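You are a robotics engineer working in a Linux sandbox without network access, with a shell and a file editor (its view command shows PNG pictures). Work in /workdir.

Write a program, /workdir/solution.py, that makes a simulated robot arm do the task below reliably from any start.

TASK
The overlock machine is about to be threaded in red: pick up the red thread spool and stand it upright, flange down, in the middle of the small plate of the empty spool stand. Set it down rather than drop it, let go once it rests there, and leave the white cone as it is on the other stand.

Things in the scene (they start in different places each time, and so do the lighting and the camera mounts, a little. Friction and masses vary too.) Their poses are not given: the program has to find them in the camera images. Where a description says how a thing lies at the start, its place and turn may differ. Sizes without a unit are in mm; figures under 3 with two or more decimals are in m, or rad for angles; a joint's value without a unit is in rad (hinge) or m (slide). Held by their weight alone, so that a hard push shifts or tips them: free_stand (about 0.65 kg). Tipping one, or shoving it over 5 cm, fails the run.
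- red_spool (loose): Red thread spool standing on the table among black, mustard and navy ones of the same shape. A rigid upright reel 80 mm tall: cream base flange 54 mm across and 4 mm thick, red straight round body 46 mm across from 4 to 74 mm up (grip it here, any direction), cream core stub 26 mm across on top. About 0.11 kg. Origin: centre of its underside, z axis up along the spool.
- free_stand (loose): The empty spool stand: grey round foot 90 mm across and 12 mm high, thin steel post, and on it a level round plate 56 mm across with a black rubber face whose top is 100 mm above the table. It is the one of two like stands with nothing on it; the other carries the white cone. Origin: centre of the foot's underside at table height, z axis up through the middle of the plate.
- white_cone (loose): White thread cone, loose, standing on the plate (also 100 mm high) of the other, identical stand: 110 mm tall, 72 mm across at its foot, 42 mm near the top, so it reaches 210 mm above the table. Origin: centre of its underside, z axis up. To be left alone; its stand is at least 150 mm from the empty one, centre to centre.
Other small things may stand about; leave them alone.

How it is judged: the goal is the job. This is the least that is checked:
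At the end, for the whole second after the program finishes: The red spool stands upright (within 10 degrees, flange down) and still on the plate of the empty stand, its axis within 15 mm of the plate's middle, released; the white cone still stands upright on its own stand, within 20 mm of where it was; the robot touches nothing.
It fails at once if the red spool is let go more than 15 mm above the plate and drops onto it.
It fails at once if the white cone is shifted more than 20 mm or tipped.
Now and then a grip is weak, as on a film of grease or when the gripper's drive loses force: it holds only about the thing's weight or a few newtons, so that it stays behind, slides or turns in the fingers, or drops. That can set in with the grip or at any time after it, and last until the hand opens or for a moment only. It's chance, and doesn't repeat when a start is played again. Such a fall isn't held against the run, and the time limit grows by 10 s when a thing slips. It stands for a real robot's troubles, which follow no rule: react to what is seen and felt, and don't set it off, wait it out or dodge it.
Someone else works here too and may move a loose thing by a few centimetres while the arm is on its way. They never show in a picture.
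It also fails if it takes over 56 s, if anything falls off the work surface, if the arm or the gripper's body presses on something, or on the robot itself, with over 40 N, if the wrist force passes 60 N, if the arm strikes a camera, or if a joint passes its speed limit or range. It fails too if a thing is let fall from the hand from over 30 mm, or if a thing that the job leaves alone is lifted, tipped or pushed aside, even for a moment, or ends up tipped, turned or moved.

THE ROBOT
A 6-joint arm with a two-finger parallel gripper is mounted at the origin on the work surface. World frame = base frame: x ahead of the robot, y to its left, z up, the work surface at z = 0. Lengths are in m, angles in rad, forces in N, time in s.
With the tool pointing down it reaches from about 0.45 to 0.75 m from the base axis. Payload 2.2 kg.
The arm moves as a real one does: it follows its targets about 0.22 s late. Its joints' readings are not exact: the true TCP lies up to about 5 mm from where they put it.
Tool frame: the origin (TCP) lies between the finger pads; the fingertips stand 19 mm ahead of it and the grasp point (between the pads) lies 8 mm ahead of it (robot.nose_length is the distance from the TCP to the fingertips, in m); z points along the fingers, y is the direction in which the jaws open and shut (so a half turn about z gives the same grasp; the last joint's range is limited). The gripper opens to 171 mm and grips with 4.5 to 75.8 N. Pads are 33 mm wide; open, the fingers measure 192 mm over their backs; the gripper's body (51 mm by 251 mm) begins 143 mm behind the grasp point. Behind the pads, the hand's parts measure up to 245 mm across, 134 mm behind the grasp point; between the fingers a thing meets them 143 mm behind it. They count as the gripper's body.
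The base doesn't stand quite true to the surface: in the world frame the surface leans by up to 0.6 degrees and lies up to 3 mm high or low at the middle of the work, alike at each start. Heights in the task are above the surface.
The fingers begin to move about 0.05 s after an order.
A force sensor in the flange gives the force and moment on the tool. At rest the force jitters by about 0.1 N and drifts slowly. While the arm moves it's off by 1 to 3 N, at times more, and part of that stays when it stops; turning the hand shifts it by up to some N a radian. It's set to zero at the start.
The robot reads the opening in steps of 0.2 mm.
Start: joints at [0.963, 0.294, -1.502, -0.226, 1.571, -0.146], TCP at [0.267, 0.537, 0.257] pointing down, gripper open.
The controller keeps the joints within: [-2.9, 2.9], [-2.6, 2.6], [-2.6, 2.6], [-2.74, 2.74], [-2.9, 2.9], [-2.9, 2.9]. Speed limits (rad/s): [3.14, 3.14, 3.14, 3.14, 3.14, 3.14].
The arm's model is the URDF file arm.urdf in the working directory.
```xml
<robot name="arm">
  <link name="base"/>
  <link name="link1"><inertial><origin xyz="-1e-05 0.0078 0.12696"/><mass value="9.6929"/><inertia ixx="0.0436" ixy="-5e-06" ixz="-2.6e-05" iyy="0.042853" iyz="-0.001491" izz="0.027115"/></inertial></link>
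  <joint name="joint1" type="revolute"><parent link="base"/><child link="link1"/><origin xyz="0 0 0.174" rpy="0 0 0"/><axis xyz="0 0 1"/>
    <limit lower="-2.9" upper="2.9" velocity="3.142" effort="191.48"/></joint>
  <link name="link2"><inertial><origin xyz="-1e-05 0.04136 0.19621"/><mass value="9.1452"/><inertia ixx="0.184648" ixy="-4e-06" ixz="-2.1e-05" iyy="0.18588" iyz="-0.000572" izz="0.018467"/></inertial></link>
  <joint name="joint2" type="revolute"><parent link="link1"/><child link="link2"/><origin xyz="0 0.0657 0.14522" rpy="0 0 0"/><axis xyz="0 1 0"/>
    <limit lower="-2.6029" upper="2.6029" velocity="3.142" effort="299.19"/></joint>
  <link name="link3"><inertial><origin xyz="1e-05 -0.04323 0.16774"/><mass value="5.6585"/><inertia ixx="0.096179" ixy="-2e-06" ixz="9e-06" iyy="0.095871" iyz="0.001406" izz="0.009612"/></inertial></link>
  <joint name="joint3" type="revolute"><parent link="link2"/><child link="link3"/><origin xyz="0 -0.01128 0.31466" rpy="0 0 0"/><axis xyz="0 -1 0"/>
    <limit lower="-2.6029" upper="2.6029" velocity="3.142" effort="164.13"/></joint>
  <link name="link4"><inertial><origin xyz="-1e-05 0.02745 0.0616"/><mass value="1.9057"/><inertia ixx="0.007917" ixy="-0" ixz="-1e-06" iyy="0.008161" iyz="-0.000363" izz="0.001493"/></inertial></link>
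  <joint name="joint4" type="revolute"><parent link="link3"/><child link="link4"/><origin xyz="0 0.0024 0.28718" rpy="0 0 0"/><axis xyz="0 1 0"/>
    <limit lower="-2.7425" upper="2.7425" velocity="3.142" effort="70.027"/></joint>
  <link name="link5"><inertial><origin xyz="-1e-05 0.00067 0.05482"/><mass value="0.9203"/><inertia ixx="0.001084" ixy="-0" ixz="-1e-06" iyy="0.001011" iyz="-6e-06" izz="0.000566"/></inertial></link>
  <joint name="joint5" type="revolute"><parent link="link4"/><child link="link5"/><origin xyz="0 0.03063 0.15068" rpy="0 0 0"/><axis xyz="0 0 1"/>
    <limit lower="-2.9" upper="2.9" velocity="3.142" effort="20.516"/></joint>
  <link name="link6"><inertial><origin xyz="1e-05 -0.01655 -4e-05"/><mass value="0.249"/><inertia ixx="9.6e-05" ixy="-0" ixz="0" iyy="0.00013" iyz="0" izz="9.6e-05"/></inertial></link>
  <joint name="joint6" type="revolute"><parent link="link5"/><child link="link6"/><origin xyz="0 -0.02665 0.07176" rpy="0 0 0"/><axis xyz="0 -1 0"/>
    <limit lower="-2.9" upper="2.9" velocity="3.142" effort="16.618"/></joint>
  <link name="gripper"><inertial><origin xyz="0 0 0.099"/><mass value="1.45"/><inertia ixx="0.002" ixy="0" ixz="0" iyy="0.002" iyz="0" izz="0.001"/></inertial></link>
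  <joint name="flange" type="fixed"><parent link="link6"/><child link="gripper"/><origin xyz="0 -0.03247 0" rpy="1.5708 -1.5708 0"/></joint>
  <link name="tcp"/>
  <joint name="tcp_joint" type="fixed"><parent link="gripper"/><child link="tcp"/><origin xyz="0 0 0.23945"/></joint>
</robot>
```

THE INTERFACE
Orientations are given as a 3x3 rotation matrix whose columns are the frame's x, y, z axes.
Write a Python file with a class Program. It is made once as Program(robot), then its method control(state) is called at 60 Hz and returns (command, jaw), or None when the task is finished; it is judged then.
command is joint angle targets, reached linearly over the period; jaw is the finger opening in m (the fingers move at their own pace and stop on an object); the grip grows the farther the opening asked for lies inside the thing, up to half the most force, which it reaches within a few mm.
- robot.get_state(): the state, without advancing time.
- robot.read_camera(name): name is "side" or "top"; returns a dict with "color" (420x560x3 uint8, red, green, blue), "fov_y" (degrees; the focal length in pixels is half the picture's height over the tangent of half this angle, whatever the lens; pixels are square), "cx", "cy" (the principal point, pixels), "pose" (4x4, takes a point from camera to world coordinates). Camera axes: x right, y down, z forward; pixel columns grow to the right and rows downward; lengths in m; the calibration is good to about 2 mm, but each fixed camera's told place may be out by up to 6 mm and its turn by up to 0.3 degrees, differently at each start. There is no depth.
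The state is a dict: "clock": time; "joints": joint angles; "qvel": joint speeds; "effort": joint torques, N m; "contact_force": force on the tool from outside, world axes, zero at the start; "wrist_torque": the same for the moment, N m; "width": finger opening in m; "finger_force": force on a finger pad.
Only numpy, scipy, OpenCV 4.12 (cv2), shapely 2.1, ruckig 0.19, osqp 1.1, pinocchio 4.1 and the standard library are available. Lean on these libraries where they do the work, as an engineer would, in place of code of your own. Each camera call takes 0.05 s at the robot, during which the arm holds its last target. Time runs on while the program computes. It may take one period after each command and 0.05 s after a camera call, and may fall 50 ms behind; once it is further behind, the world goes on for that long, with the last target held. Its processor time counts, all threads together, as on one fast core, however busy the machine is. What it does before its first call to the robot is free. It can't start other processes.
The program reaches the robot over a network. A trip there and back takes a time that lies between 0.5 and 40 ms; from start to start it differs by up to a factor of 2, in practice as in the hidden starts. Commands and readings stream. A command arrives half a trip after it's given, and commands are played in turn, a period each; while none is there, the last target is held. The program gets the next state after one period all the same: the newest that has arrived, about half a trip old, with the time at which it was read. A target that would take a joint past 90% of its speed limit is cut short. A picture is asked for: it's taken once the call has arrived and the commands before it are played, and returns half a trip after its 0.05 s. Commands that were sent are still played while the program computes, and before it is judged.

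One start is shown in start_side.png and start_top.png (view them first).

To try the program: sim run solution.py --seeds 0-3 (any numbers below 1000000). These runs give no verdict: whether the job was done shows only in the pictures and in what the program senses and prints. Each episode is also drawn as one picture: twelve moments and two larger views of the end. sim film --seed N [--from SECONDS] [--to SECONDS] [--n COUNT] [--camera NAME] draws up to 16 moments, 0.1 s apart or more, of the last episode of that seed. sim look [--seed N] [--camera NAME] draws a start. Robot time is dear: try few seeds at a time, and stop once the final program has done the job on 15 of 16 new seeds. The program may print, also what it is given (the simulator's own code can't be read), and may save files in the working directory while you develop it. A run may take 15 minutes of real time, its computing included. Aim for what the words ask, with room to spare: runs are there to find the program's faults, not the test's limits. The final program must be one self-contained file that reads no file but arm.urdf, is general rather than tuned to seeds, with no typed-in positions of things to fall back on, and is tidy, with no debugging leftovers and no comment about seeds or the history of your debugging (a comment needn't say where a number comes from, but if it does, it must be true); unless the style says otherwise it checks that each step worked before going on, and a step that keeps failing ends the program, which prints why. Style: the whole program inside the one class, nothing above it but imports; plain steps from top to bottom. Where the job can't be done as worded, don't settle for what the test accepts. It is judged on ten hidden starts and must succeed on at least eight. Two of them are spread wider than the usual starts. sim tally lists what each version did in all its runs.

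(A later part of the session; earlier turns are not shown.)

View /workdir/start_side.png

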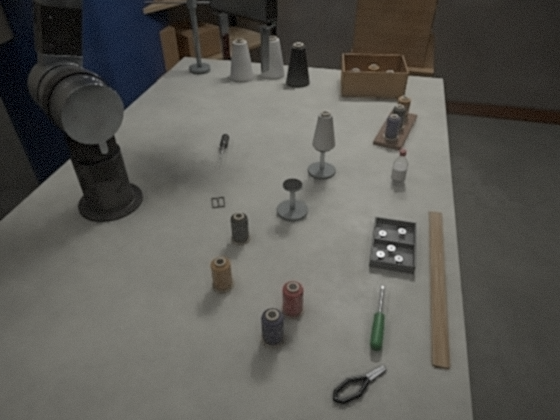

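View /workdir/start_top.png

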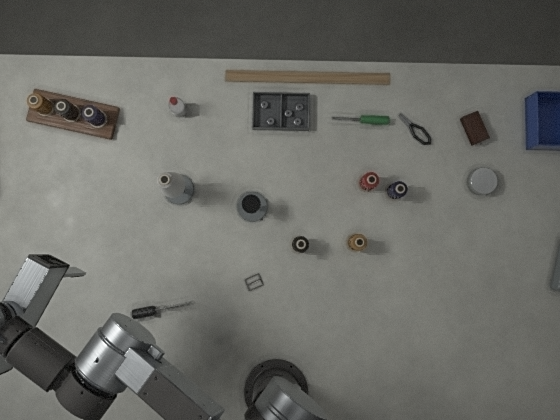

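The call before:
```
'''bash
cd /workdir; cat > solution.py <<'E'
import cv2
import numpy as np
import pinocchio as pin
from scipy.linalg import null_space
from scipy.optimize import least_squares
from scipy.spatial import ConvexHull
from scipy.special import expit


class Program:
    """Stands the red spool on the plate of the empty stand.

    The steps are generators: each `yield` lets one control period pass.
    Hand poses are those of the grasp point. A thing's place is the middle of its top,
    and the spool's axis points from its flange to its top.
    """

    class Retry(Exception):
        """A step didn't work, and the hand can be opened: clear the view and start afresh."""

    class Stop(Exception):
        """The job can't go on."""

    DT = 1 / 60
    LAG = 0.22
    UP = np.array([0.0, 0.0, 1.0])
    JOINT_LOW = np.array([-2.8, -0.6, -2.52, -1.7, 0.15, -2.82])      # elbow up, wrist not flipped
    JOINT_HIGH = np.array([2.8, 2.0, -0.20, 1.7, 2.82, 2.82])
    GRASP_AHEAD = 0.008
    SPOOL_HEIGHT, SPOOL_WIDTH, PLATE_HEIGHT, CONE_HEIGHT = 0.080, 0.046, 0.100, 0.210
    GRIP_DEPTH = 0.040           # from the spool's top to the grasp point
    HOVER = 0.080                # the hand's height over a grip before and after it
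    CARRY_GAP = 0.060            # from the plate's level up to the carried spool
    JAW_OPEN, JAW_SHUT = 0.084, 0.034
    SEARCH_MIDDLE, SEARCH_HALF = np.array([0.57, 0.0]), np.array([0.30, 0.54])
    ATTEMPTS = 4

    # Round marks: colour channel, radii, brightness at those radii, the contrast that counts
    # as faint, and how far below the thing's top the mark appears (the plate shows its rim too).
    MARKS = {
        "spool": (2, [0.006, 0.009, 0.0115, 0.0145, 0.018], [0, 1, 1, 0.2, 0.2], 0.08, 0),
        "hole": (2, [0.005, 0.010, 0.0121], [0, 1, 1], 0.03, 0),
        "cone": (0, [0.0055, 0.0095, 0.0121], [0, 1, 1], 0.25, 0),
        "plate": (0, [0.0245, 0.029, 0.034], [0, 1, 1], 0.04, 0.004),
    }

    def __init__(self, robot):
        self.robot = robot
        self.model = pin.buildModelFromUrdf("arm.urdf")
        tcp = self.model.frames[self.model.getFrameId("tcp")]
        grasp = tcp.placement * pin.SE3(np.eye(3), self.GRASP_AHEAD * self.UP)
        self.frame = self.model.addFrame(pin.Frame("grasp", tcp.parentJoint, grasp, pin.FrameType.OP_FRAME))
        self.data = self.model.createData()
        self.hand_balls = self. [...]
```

```text
[0.5022 0.1682] 3 False True [0.1 0.1 0. ] 0.13
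[0.5776 0.3466] 3 False True [-0. -0.  0.] 0.09
[0.4868 0.0999] 3 False True [0. 0. 0.] 0.11
[0.574  0.3737] 3 False True [0. 0. 0.] 0.13
[0.5023 0.1065] 3 False True [-0.   0.1  0. ] 0.1
[0.6126 0.3526] 3 False True [-0. -0.  0.] 0.1
[0.5596 0.3577] 3 False True [ 0. -0.  0.] 0.09
[0.5252 0.1467] 3 False True [-0. -0.  0.] 0.12
[0.6079 0.2993] 3 False True [0.1 0.1 0. ] 0.11
[0.5636 0.3326] 3 False True [0.1 0.1 0. ] 0.09
[0.5379 0.0788] 3 False True [-0.1  0.   0. ] 0.09
[0.5283 0.3377] 3 False True [0.1 0.  0. ] 0.1
[0.6716 0.1008 0.0223] [ 0.9172  0.3934 -0.0631] 11.056768 8.46577 0.1255404380000016
[0.6877 0.0705 0.0227] [ 0.3156  0.9473 -0.0546] 11.364351 10.013642 0.08493175599999958
[0.621  0.063  0.0227] [ 0.8688  0.492  -0.0561] 13.0720005 12.220799 0.08557414300000055
[ 0.708  -0.1178  0.0227] [-0.9499  0.3065 -0.061 ] 8.741467 6.3425775 0.12359367799999887
grasp [0.61 0.17] [-1.  -0.3] r 0.64 near 0.112 [0.64 0.33]
grasp [0.72 0.23] [1. 0.] r 0.76 near 0.131 [0.64 0.33]
place [0.7  0.05] [-0.3  1. ] r 0.7 near 0.224 [0.64 0.33]
place [0.63 0.1 ] [-0.7  0.7] r 0.64 near 0.142 [0.64 0.33]
grasp [0.74 0.34] [-0.4 -0.9] r 0.81 near 0.101 [0.64 0.33]
place [0.63 0.15] [-0.8  0.6] r 0.65 near 0.128 [0.64 0.33]
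place [ 0.72 -0.07] [-0.9 -0.4] r 0.72 near 0.152 [0.64 0.33]
place [ 0.53 -0.05] [ 0.8 -0.6] r 0.53 near 0.115 [0.64 0.33]
grasp [0.45 0.24] [ 0.2 -1. ] r 0.51 near 0.092 [0.64 0.33]
place [0.5  0.27] [0.9 0.4] r 0.57 near 0.102 [0.64 0.33]
grasp [0.45 0.08] [-0.3  1. ] r 0.46 near 0.105 [0.64 0.33]
grasp [ 0.72 -0.06] [0.8 0.6] r 0.72 near 0.157 [0.64 0.33]
place [ 0.58 -0.02] [-0.7 -0.7] r 0.58 near 0.12 [0.64 0.33]
place [0.74 0.32] [-1.   0.2] r 0.8 near 0.102 [0.64 0.33]
place [0.66 0.02] [-1.  -0.2] r 0.66 near 0.183 [0.64 0.33]
place [ 0.67 -0.03] [-0.1 -1. ] r 0.67 near 0.141 [0.64 0.33]
grasp [0.42 0.26] [ 1.  -0.1] r 0.5 near 0.121 [0.64 0.33]
grasp [ 0.73 -0.2 ] [ 1.  -0.2] r 0.75 near 0.14 [0.64 0.33]
place [0.7  0.23] [-1.   0.1] r 0.74 near 0.119 [0.64 0.33]
place [ 0.72 -0.13] [-1.  -0.2] r 0.73 near 0.129 [0.64 0.33]
place [0.66 0.03] [ 0.9 -0.4] r 0.66 near 0.192 [0.64 0.33]
grasp [0.44 0.25] [0.9 0.4] r 0.51 near 0.1 [0.64 0.33]
place [ 0.53 -0.02] [ 1.  -0.2] r 0.53 near 0.136 [0.64 0.33]
place [0.5  0.28] [0.2 1. ] r 0.57 near 0.109 [0.64 0.33]
place [ 0.46 -0.11] [-0.9 -0.5] r 0.47 near 0.131 [0.64 0.33]
place [0.6  0.23] [-0.9 -0.4] r 0.64 near 0.122 [0.49 0.03]
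place [0.68 0.11] [ 1.  -0.3] r 0.69 near 0.208 [0.49 0.03]
grasp [0.61 0.25] [0.6 0.8] r 0.66 near 0.101 [0.49 0.03]
place [0.43 0.23] [-0.9  0.5] r 0.49 near 0.182 [0.49 0.03]
place [ 0.69 -0.29] [-0.7  0.7] r 0.75 near 0.23 [0.49 0.03]
place [0.45 0.12] [-0.1  1. ] r 0.46 near 0.1 [0.49 0.03]
place [0.46 0.26] [0.9 0.4] r 0.53 near 0.144 [0.49 0.03]
place [ 0.67 -0.1 ] [-0.1  1. ] r 0.68 near 0.098 [0.49 0.03]
place [0.7  0.27] [-1.  -0.1] r 0.75 near 0.14 [0.49 0.03]
place [0.7  0.23] [-0.5 -0.9] r 0.74 near 0.172 [0.49 0.03]
place [0.73 0.3 ] [-0. -1.] r 0.79 near 0.156 [0.49 0.03]
place [ 0.7  -0.14] [0.6 0.8] r 0.71 near 0.133 [0.49 0.03]
place [0.63 0.16] [0.5 0.9] r 0.66 near 0.191 [0.49 0.03]
place [0.6  0.08] [0.3 0.9] r 0.6 near 0.12 [0.49 0.03]
place [0.59 0.04] [0.8 0.5] r 0.59 near 0.101 [0.49 0.03]
grasp [0.73 0.07] [1. 0.] r 0.74 near 0.234 [0.49 0.03]
grasp [0.67 0.34] [-0.8 -0.5] r 0.75 near 0.09 [0.49 0.03]
place [ 0.52 -0.18] [-0.5 -0.9] r 0.55 near 0.087 [0.49 0.03]
place [ 0.66 -0.18] [-0.8  0.6] r 0.68 near 0.126 [0.49 0.03]
place [0.44 0.17] [0.9 0.5] r 0.47 near 0.146 [0.49 0.03]
grasp [0.67 0.29] [0.7 0.7] r 0.73 near 0.102 [0.49 0.03]
place [0.7  0.11] [-1.  0.] r 0.71 near 0.225 [0.49 0.03]
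place [0.47 0.14] [-0.4  0.9] r 0.49 near 0.106 [0.49 0.03]
place [ 0.65 -0.  ] [-1. -0.] r 0.65 near 0.122 [0.49 0.03]
place [ 0.67 -0.24] [-0.9 -0.5] r 0.71 near 0.178 [0.49 0.03]
grasp [0.48 0.23] [-1.   0.1] r 0.53 near 0.125 [0.53 0.39]
grasp [ 0.74 -0.18] [ 1.  -0.2] r 0.76 near 0.118 [0.53 0.39]
place [0.68 0.01] [ 0.4 -0.9] r 0.68 near 0.19 [0.53 0.39]
place [0.61 0.13] [ 0.9 -0.5] r 0.63 near 0.129 [0.53 0.39]
place [0.44 0.24] [-0.7  0.7] r 0.5 near 0.15 [0.53 0.39]
place [0.67 0.02] [-0.9  0.5] r 0.67 near 0.191 [0.53 0.39]
place [ 0.7  -0.24] [-0.3 -1. ] r 0.74 near 0.111 [0.53 0.39]
place [0.67 0.22] [-0.4  0.9] r 0.71 near 0.22 [0.53 0.39]
grasp [ 0.54 -0.03] [-1.  -0.3] r 0.54 near 0.138 [0.53 0.39]
place [ 0.46 -0.04] [1. 0.] r 0.46 near 0.139 [0.53 0.39]
place [0.66 0.25] [0.6 0.8] r 0.71 near 0.185 [0.53 0.39]
place [0.65 0.23] [ 1.  -0.1] r 0.69 near 0.192 [0.53 0.39]
place [ 0.69 -0.02] [ 1.  -0.1] r 0.69 near 0.16 [0.53 0.39]
place [0.73 0.03] [ 0. -1.] r 0.73 near 0.226 [0.53 0.39]
place [0.71 0.01] [ 0.7 -0.8] r 0.71 near 0.201 [0.53 0.39]
place [0.67 0.07] [0.8 0.6] r 0.67 near 0.181 [0.53 0.39]
place [ 0.57 -0.02] [-0.9  0.5] r 0.57 near 0.148 [0.53 0.39]
place [0.72 0.14] [ 0.4 -0.9] r 0.73 near 0.236 [0.53 0.39]
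grasp [0.71 0.08] [1.  0.2] r 0.71 near 0.221 [0.53 0.39]
place [0.65 0.07] [ 0.5 -0.9] r 0.65 near 0.164 [0.53 0.39]
place [0.59 0.23] [ 1. -0.] r 0.63 near 0.165 [0.53 0.39]
grasp [0.55 0.19] [-0.9  0.4] r 0.58 near 0.107 [0.53 0.39]
grasp [0.48 0.26] [-0.9 -0.4] r 0.55 near 0.136 [0.53 0.39]
place [0.58 0.28] [0.9 0.5] r 0.64 near 0.112 [0.53 0.39]
place [ 0.54 -0.09] [ 0.9 -0.3] r 0.54 near 0.117 [0.53 0.39]
place [ 0.43 -0.19] [ 0.7 -0.7] r 0.47 near 0.092 [0.46 0.07]
place [0.67 0.06] [0.2 1. ] r 0.68 near 0.212 [0.46 0.07]
place [0.65 0.17] [-0.6 -0.8] r 0.67 near 0.21 [0.46 0.07]
place [ 0.72 -0.2 ] [-0.8 -0.5] r 0.74 near 0.099 [0.46 0.07]
place [0.52 0.17] [ 0.8 -0.6] r 0.55 near 0.111 [0.46 0.07]
place [0.68 0.08] [-1.   0.1] r 0.69 near 0.223 [0.46 0.07]
place [ 0.5  -0.25] [1.  0.1] r 0.56 near 0.114 [0.46 0.07]
place [ 0.73 -0.23] [-1.   0.3] r 0.77 near 0.109 [0.46 0.07]
place [0.66 0.12] [-0.2 -1. ] r 0.67 near 0.205 [0.46 0.07]
place [ 0.59 -0.02] [1.  0.3] r 0.59 near 0.137 [0.46 0.07]
grasp [0.48 0.31] [0.5 0.9] r 0.58 near 0.109 [0.46 0.07]
place [0.69 0.23] [-0.8  0.6] r 0.73 near 0.183 [0.46 0.07]
place [0.57 0.24] [-0.4 -0.9] r 0.62 near 0.138 [0.46 0.07]
place [0.69 0.19] [-0.4 -0.9] r 0.71 near 0.214 [0.46 0.07]
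grasp [0.71 0.23] [0.4 0.9] r 0.75 near 0.196 [0.46 0.07]
place [ 0.56 -0.04] [0.3 1. ] r 0.56 near 0.116 [0.46 0.07]
grasp [ 0.72 -0.24] [1. 0.] r 0.76 near 0.097 [0.46 0.07]
place [0.5  0.24] [0.5 0.9] r 0.56 near 0.151 [0.46 0.07]
place [0.69 0.21] [ 0.8 -0.6] r 0.72 near 0.203 [0.46 0.07]
place [ 0.62 -0.07] [-1.  -0.2] r 0.63 near 0.106 [0.46 0.07]
place [0.49 0.21] [0.5 0.9] r 0.53 near 0.138 [0.46 0.07]
place [0.6  0.05] [-0.5 -0.9] r 0.61 near 0.146 [0.46 0.07]
place [ 0.62 -0.03] [-0.8 -0.7] r 0.62 near 0.139 [0.46 0.07]
place [0.64 0.08] [-0.1 -1. ] r 0.65 near 0.182 [0.46 0.07]
place [0.59 0.  ] [-0.2  1. ] r 0.59 near 0.144 [0.46 0.07]
grasp [0.73 0.14] [-1.  -0.2] r 0.74 near 0.231 [0.5 0.4]
place [0.69 0.02] [-1.   0.2] r 0.69 near 0.141 [0.5 0.4]
place [0.65 0.25] [-0.4 -0.9] r 0.69 near 0.203 [0.5 0.4]
place [0.6  0.31] [-0.8  0.6] r 0.68 near 0.133 [0.5 0.4]
place [0.47 0.27] [ 0.8 -0.6] r 0.54 near 0.129 [0.5 0.4]
place [0.62 0.21] [-0.8 -0.6] r 0.66 near 0.161 [0.5 0.4]
place [0.58 0.23] [0.2 1. ] r 0.63 near 0.147 [0.5 0.4]
place [0.67 0.23] [-0.8  0.6] r 0.71 near 0.208 [0.5 0.4]
place [0.62 0.14] [-0.9 -0.4] r 0.64 near 0.126 [0.5 0.4]
grasp [0.62 0.1 ] [-0.7  0.7] r 0.62 near 0.114 [0.5 0.4]
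place [0.6  0.34] [-0.9  0.4] r 0.69 near 0.115 [0.5 0.4]
grasp [ 0.69 -0.25] [ 0.7 -0.7] r 0.73 near 0.153 [0.5 0.4]
grasp [ 0.72 -0.13] [1.  0.1] r 0.73 near 0.099 [0.5 0.4]
grasp [ 0.57 -0.18] [ 1.  -0.2] r 0.6 near 0.088 [0.5 0.4]
place [0.71 0.32] [-0.8 -0.6] r 0.78 near 0.22 [0.5 0.4]
place [0.58 0.24] [-0.6 -0.8] r 0.63 near 0.158 [0.5 0.4]
grasp [0.5  0.31] [-0.9  0.4] r 0.59 near 0.089 [0.5 0.4]
place [0.67 0.03] [0.4 0.9] r 0.67 near 0.141 [0.5 0.4]
grasp [0.56 0.2 ] [-0.8 -0.7] r 0.59 near 0.105 [0.5 0.4]
place [0.58 0.35] [ 0.2 -1. ] r 0.67 near 0.088 [0.5 0.4]
grasp [0.56 0.03] [0.3 0.9] r 0.56 near 0.092 [0.5 0.4]
place [0.67 0.26] [-0.4  0.9] r 0.72 near 0.215 [0.5 0.4]
place [ 0.65 -0.2 ] [-0.2  1. ] r 0.68 near 0.099 [0.5 0.4]
place [0.65 0.07] [ 0.8 -0.6] r 0.66 near 0.156 [0.5 0.4]
grasp [0.64 0.07] [-0.7 -0.7] r 0.64 near 0.138 [0.5 0.4]
place [ 0.71 -0.19] [0.6 0.8] r 0.73 near 0.154 [0.5  0.08]
place [ 0.59 -0.19] [ 0.3 -0.9] r 0.62 near 0.106 [0.5  0.08]
grasp [ 0.53 -0.16] [-0.2  1. ] r 0.56 near 0.09 [0.5  0.08]
place [ 0.72 -0.03] [-0.8  0.7] r 0.72 near 0.137 [0.5  0.08]
place [0.62 0.13] [-0.5 -0.8] r 0.63 near 0.124 [0.5  0.08]
place [0.66 0.22] [-0.8 -0.5] r 0.69 near 0.142 [0.5  0.08]
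place [0.52 0.3 ] [-1.   0.2] r 0.6 near 0.102 [0.5  0.08]
place [ 0.71 -0.  ] [ 0. -1.] r 0.71 near 0.143 [0.5  0.08]
place [0.58 0.16] [-0.4  0.9] r 0.6 near 0.11 [0.5  0.08]
grasp [ 0.7  -0.13] [1. 0.] r 0.72 near 0.12 [0.5  0.08]
place [0.65 0.14] [-0.6 -0.8] r 0.67 near 0.159 [0.5  0.08]
place [0.64 0.08] [0.7 0.7] r 0.65 near 0.136 [0.5  0.08]
place [ 0.63 -0.3 ] [0.4 0.9] r 0.7 near 0.185 [0.5  0.08]
place [0.47 0.19] [-0.5 -0.9] r 0.5 near 0.116 [0.5  0.08]
grasp [ 0.56 -0.21] [-0.5 -0.9] r 0.6 near 0.094 [0.5  0.08]
place [ 0.66 -0.19] [-0.4 -0.9] r 0.69 near 0.126 [0.5  0.08]
place [0.53 0.29] [ 0. -1.] r 0.61 near 0.098 [0.5  0.08]
grasp [0.51 0.31] [1.  0.2] r 0.59 near 0.113 [0.5  0.08]
place [0.65 0.04] [-1.   0.2] r 0.66 near 0.143 [0.5  0.08]
place [0.49 0.19] [0.7 0.7] r 0.53 near 0.116 [0.5  0.08]
place [0.5  0.22] [-1.   0.3] r 0.55 near 0.147 [0.5  0.08]
place [0.7  0.09] [ 0.2 -1. ] r 0.71 near 0.197 [0.5  0.08]
place [0.57 0.23] [0.5 0.9] r 0.62 near 0.125 [0.5  0.08]
grasp [0.69 0.28] [0.9 0.5] r 0.75 near 0.109 [0.5  0.08]
grasp [ 0.42 -0.11] [-0.8  0.6] r 0.44 near 0.094 [0.5  0.08]
grasp [ 0.73 -0.25] [ 0.2 -1. ] r 0.77 near 0.114 [0.57 0.2 ]
place [ 0.57 -0.22] [-0.7  0.7] r 0.61 near 0.127 [0.57 0.2 ]
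place [ 0.54 -0.14] [-0.3  1. ] r 0.56 near 0.102 [0.57 0.2 ]
place [0.43 0.13] [0.2 1. ] r 0.45 near 0.156 [0.57 0.2 ]
place [ 0.53 -0.14] [-0.2 -1. ] r 0.54 near 0.114 [0.57 0.2 ]
place [ 0.57 -0.2 ] [0.9 0.5] r 0.61 near 0.131 [0.57 0.2 ]
place [0.66 0.26] [ 0.8 -0.6] r 0.71 near 0.106 [0.57 0.2 ]
place [ 0.58 -0.2 ] [0.2 1. ] r 0.62 near 0.125 [0.57 0.2 ]
place [ 0.73 -0.02] [ 0.5 -0.9] r 0.73 near 0.126 [0.57 0.2 ]
place [0.42 0.17] [-0.8  0.6] r 0.46 near 0.149 [0.57 0.2 ]
place [ 0.58 -0.17] [ 0.9 -0.4] r 0.6 near 0.099 [0.57 0.2 ]
grasp [0.48 0.07] [-0.8 -0.6] r 0.49 near 0.158 [0.57 0.2 ]
place [0.69 0.  ] [ 0.5 -0.9] r 0.69 near 0.111 [0.57 0.2 ]
place [0.65 0.29] [ 0.9 -0.4] r 0.71 near 0.111 [0.57 0.2 ]
place [ 0.68 -0.22] [0.7 0.7] r 0.71 near 0.109 [0.57 0.2 ]
place [ 0.54 -0.19] [ 0.1 -1. ] r 0.57 near 0.132 [0.57 0.2 ]
place [ 0.69 -0.21] [-1.  -0.1] r 0.73 near 0.122 [0.57 0.2 ]
place [ 0.55 -0.18] [ 0.2 -1. ] r 0.58 near 0.122 [0.57 0.2 ]
place [0.51 0.07] [-0.6 -0.8] r 0.51 near 0.144 [0.57 0.2 ]
place [ 0.48 -0.28] [ 1.  -0.1] r 0.56 near 0.108 [0.57 0.2 ]
grasp [ 0.68 -0.22] [ 0.6 -0.8] r 0.72 near 0.111 [0.57 0.2 ]
place [ 0.5  -0.14] [ 0.1 -1. ] r 0.52 near 0.112 [0.57 0.2 ]
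grasp [0.66 0.25] [0.7 0.8] r 0.71 near 0.106 [0.57 0.2 ]
place [0.66 0.01] [-0.5  0.9] r 0.66 near 0.094 [0.57 0.2 ]
place [0.65 0.25] [-0.4  0.9] r 0.7 near 0.099 [0.57 0.2 ]
place [0.47 0.34] [ 0.9 -0.5] r 0.58 near 0.17 [0.61 0.25]
place [0.45 0.29] [ 0.2 -1. ] r 0.54 near 0.165 [0.61 0.25]
place [0.66 0.09] [0.3 1. ] r 0.66 near 0.144 [0.61 0.25]
place [ 0.62 -0.29] [0.8 0.6] r 0.68 near 0.157 [0.61 0.25]
place [0.42 0.3 ] [0.1 1. ] r 0.52 near 0.188 [0.61 0.25]
place [ 0.72 -0.07] [-0.9  0.4] r 0.72 near 0.165 [0.61 0.25]
place [0.52 0.33] [-0.7  0.8] r 0.61 near 0.127 [0.61 0.25]
place [ 0.65 -0.06] [0.2 1. ] r 0.65 near 0.103 [0.61 0.25]
place [ 0.55 -0.01] [ 1. -0.] r 0.55 near 0.098 [0.61 0.25]
place [0.69 0.1 ] [0.3 0.9] r 0.7 near 0.171 [0.61 0.25]
place [ 0.63 -0.18] [-1.   0.2] r 0.65 near 0.097 [0.61 0.25]
place [ 0.74 -0.29] [-0.7  0.7] r 0.79 near 0.25 [0.61 0.25]
place [ 0.7  -0.02] [ 0.7 -0.7] r 0.7 near 0.168 [0.61 0.25]
place [ 0.6  -0.02] [-0.  1.] r 0.6 near 0.098 [0.61 0.25]
place [0.68 0.12] [0.2 1. ] r 0.69 near 0.152 [0.61 0.25]
place [ 0.71 -0.04] [ 0.4 -0.9] r 0.71 near 0.167 [0.61 0.25]
grasp [ 0.71 -0.15] [1.  0.2] r 0.72 near 0.151 [0.61 0.25]
place [0.42 0.07] [0.4 0.9] r 0.43 near 0.128 [0.61 0.25]
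place [0.67 0.01] [-1.  -0.3] r 0.67 near 0.161 [0.61 0.25]
grasp [ 0.51 -0.  ] [1.  0.3] r 0.51 near 0.119 [0.61 0.25]
place [0.66 0.02] [ 0.6 -0.8] r 0.66 near 0.167 [0.61 0.25]
place [0.42 0.13] [ 0.1 -1. ] r 0.44 near 0.105 [0.61 0.25]
place [0.52 0.26] [1. 0.] r 0.58 near 0.088 [0.61 0.25]
place [0.7  0.27] [-1.  -0.3] r 0.75 near 0.093 [0.61 0.25]
place [ 0.65 -0.01] [ 0.3 -0.9] r 0.65 near 0.135 [0.61 0.25]
grasp [0.69 0.2 ] [0. 1.] r 0.71 near 0.129 [0.45 0.14]
place [0.7  0.05] [-0.7  0.7] r 0.7 near 0.203 [0.45 0.14]
place [0.65 0.16] [-0.4 -0.9] r 0.67 near 0.144 [0.45 0.14]
place [0.69 0.08] [-1.  -0.1] r 0.69 near 0.227 [0.45 0.14]
place [0.54 0.25] [-1. -0.] r 0.59 near 0.088 [0.45 0.14]
place [0.51 0.04] [ 0.6 -0.8] r 0.51 near 0.113 [0.45 0.14]
grasp [0.48 0.01] [-0.9 -0.5] r 0.48 near 0.099 [0.45 0.14]
grasp [0.53 0.2 ] [ 0.1 -1. ] r 0.56 near 0.099 [0.45 0.14]
grasp [0.73 0.12] [ 0.8 -0.5] r 0.74 near 0.217 [0.45 0.14]
place [ 0.51 -0.02] [-0.9 -0.4] r 0.52 near 0.107 [0.45 0.14]
place [ 0.53 -0.  ] [-0.8 -0.6] r 0.53 near 0.132 [0.45 0.14]
grasp [0.42 0.01] [-0.8 -0.6] r 0.42 near 0.086 [0.45 0.14]
grasp [0.68 0.25] [-0.8  0.6] r 0.72 near 0.087 [0.45 0.14]
place [0.65 0.05] [-0.9  0.4] r 0.65 near 0.194 [0.45 0.14]
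place [0.64 0.16] [-0.4 -0.9] r 0.66 near 0.143 [0.45 0.14]
place [ 0.67 -0.25] [0.8 0.6] r 0.71 near 0.125 [0.45 0.14]
place [ 0.69 -0.07] [-0.9 -0.4] r 0.7 near 0.111 [0.45 0.14]
place [0.58 0.11] [0.9 0.5] r 0.59 near 0.135 [0.45 0.14]
place [ 0.67 -0.22] [-0.4 -0.9] r 0.7 near 0.105 [0.45 0.14]
place [0.55 0.02] [-0.5 -0.9] r 0.55 near 0.153 [0.45 0.14]
place [0.73 0.04] [-0.1 -1. ] r 0.73 near 0.214 [0.45 0.14]
place [ 0.6  -0.22] [-0.6 -0.8] r 0.64 near 0.085 [0.45 0.14]
place [0.48 0.24] [-0.4 -0.9] r 0.53 near 0.102 [0.45 0.14]
place [0.72 0.11] [0.2 1. ] r 0.73 near 0.221 [0.45 0.14]
place [0.6 0.2] [-0.2 -1. ] r 0.63 near 0.098 [0.45 0.14]
place [0.72 0.15] [-0.7  0.7] r 0.73 near 0.234 [0.49 0.13]
place [0.71 0.24] [ 0.6 -0.8] r 0.75 near 0.176 [0.49 0.13]
place [ 0.45 -0.11] [ 0.2 -1. ] r 0.47 near 0.086 [0.49 0.13]
place [0.64 0.22] [-0.6 -0.8] r 0.68 near 0.136 [0.49 0.13]
grasp [0.43 0.07] [ 0.6 -0.8] r 0.43 near 0.086 [0.49 0.13]
grasp [0.42 0.24] [-1.  0.] r 0.49 near 0.126 [0.49 0.13]
place [ 0.69 -0.11] [-0.1  1. ] r 0.7 near 0.101 [0.49 0.13]
place [ 0.44 -0.13] [0.9 0.4] r 0.45 near 0.087 [0.49 0.13]
place [0.43 0.06] [0.4 0.9] r 0.44 near 0.087 [0.49 0.13]
grasp [0.44 0.3 ] [0.6 0.8] r 0.53 near 0.125 [0.49 0.13]
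place [0.45 0.33] [-0.5 -0.9] r 0.56 near 0.113 [0.49 0.13]
place [0.65 0.07] [0.9 0.4] r 0.66 near 0.177 [0.49 0.13]
place [ 0.69 -0.03] [-0.8  0.6] r 0.69 near 0.129 [0.49 0.13]
place [0.59 0.07] [-1.  -0.1] r 0.59 near 0.117 [0.49 0.13]
grasp [0.6  0.22] [-0.9  0.4] r 0.64 near 0.121 [0.49 0.13]
place [0.64 0.08] [-0.5 -0.8] r 0.64 near 0.159 [0.49 0.13]
place [ 0.57 -0.23] [-0.3  1. ] r 0.61 near 0.12 [0.49 0.13]
place [0.58 0.02] [0. 1.] r 0.58 near 0.107 [0.49 0.13]
place [ 0.68 -0.02] [ 0.6 -0.8] r 0.68 near 0.132 [0.49 0.13]
grasp [ 0.7  -0.07] [ 0.9 -0.4] r 0.7 near 0.114 [0.49 0.13]
place [0.72 0.22] [-0.8  0.6] r 0.75 near 0.191 [0.49 0.13]
place [ 0.69 -0.  ] [0.7 0.7] r 0.69 near 0.15 [0.49 0.13]
grasp [0.69 0.23] [0.7 0.8] r 0.73 near 0.165 [0.49 0.13]
place [0.7  0.04] [-0. -1.] r 0.7 near 0.183 [0.49 0.13]
place [ 0.51 -0.16] [ 0.6 -0.8] r 0.53 near 0.09 [0.49 0.13]
place [0.54 0.26] [-1.   0.2] r 0.6 near 0.123 [0.65 0.31]
place [ 0.68 -0.  ] [ 0.9 -0.3] r 0.68 near 0.112 [0.65 0.31]
place [0.52 0.19] [-0.2  1. ] r 0.55 near 0.114 [0.65 0.31]
place [0.47 0.22] [0. 1.] r 0.51 near 0.159 [0.65 0.31]
grasp [0.44 0.09] [0.6 0.8] r 0.45 near 0.099 [0.65 0.31]
place [0.44 0.24] [-0.8  0.6] r 0.5 near 0.19 [0.65 0.31]
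place [0.7  0.18] [0.3 1. ] r 0.72 near 0.14 [0.65 0.31]
grasp [ 0.45 -0.19] [-1.  0.] r 0.49 near 0.103 [0.65 0.31]
place [0.53 0.24] [-1.   0.2] r 0.59 near 0.134 [0.65 0.31]
place [0.66 0.15] [-0.4 -0.9] r 0.68 near 0.142 [0.65 0.31]
place [0.46 0.23] [-0.6  0.8] r 0.51 near 0.172 [0.65 0.31]
grasp [0.42 0.09] [0.8 0.6] r 0.43 near 0.114 [0.65 0.31]
place [ 0.43 -0.21] [ 0.5 -0.9] r 0.48 near 0.132 [0.65 0.31]
place [0.66 0.09] [-1.  -0.2] r 0.67 near 0.124 [0.65 0.31]
place [0.42 0.21] [-0.7  0.7] r 0.47 near 0.174 [0.65 0.31]
grasp [0.45 0.06] [-0.7  0.7] r 0.46 near 0.087 [0.65 0.31]
place [0.71 0.16] [0.3 1. ] r 0.73 near 0.17 [0.65 0.31]
place [ 0.73 -0.08] [ 0.4 -0.9] r 0.73 near 0.111 [0.65 0.31]
grasp [0.56 0.21] [ 0.9 -0.5] r 0.6 near 0.13 [0.65 0.31]
place [0.71 0.22] [-0.4  0.9] r 0.74 near 0.111 [0.65 0.31]
place [ 0.71 -0.2 ] [-0.1  1. ] r 0.74 near 0.097 [0.65 0.31]
place [0.63 0.19] [0.9 0.3] r 0.65 near 0.13 [0.65 0.31]
place [ 0.7  -0.08] [-0.7 -0.7] r 0.71 near 0.086 [0.65 0.31]
place [0.5  0.26] [0.4 0.9] r 0.56 near 0.158 [0.65 0.31]
place [0.63 0.09] [1.  0.2] r 0.64 near 0.094 [0.65 0.31]
place [ 0.58 -0.08] [-0.6  0.8] r 0.59 near 0.147 [0.46 0.21]
grasp [ 0.73 -0.19] [0.8 0.5] r 0.75 near 0.194 [0.46 0.21]
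place [0.52 0.12] [-0.1  1. ] r 0.53 near 0.11 [0.46 0.21]
place [0.65 0.15] [-0.9  0.4] r 0.66 near 0.198 [0.46 0.21]
place [ 0.69 -0.09] [-0.7 -0.7] r 0.69 near 0.255 [0.46 0.21]
place [0.53 0.07] [ 1.  -0.2] r 0.54 near 0.161 [0.46 0.21]
place [0.67 0.01] [0.3 0.9] r 0.67 near 0.253 [0.46 0.21]
place [ 0.51 -0.27] [-0.9 -0.5] r 0.58 near 0.1 [0.46 0.21]
place [0.56 0.13] [-1.  -0.2] r 0.57 near 0.128 [0.46 0.21]
place [ 0.55 -0.07] [1.  0.3] r 0.56 near 0.121 [0.46 0.21]
grasp [ 0.73 -0.25] [1.  0.2] r 0.78 near 0.166 [0.46 0.21]
place [ 0.49 -0.21] [ 0.3 -1. ] r 0.53 near 0.094 [0.46 0.21]
place [0.42 0.31] [-0.4  0.9] r 0.52 near 0.102 [0.46 0.21]
place [0.69 0.33] [-0.1 -1. ] r 0.76 near 0.162 [0.46 0.21]
place [0.5  0.02] [ 0.2 -1. ] r 0.5 near 0.118 [0.46 0.21]
grasp [0.64 0.24] [-1.  -0.3] r 0.69 near 0.152 [0.46 0.21]
place [ 0.63 -0.06] [0.4 0.9] r 0.63 near 0.198 [0.46 0.21]
place [ 0.67 -0.3 ] [-0.7 -0.7] r 0.73 near 0.089 [0.46 0.21]
place [ 0.61 -0.23] [-0.8 -0.5] r 0.65 near 0.1 [0.46 0.21]
place [0.66 0.05] [-0.5 -0.9] r 0.66 near 0.26 [0.46 0.21]
place [ 0.65 -0.17] [ 0.9 -0.4] r 0.67 near 0.173 [0.46 0.21]
place [0.52 0.08] [0.8 0.6] r 0.53 near 0.146 [0.46 0.21]
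place [0.74 0.13] [-1.   0.2] r 0.75 near 0.295 [0.46 0.21]
place [0.6 0.2] [ 0.6 -0.8] r 0.64 near 0.147 [0.46 0.21]
place [0.7  0.19] [-0.6  0.8] r 0.72 near 0.22 [0.46 0.21]
  return _methods._mean(a, axis=axis, dtype=dtype,
  ret = ret.dtype.type(ret / rcount)
Traceback (most recent call last):
  File "/workdir/dev/p10.py", line 29, in <module>
    print(cnt,np.mean(T,0),np.max(T,0))
                           ~~~~~~^^^^^
ValueError: zero-size array to reduction operation maximum which has no identity
```

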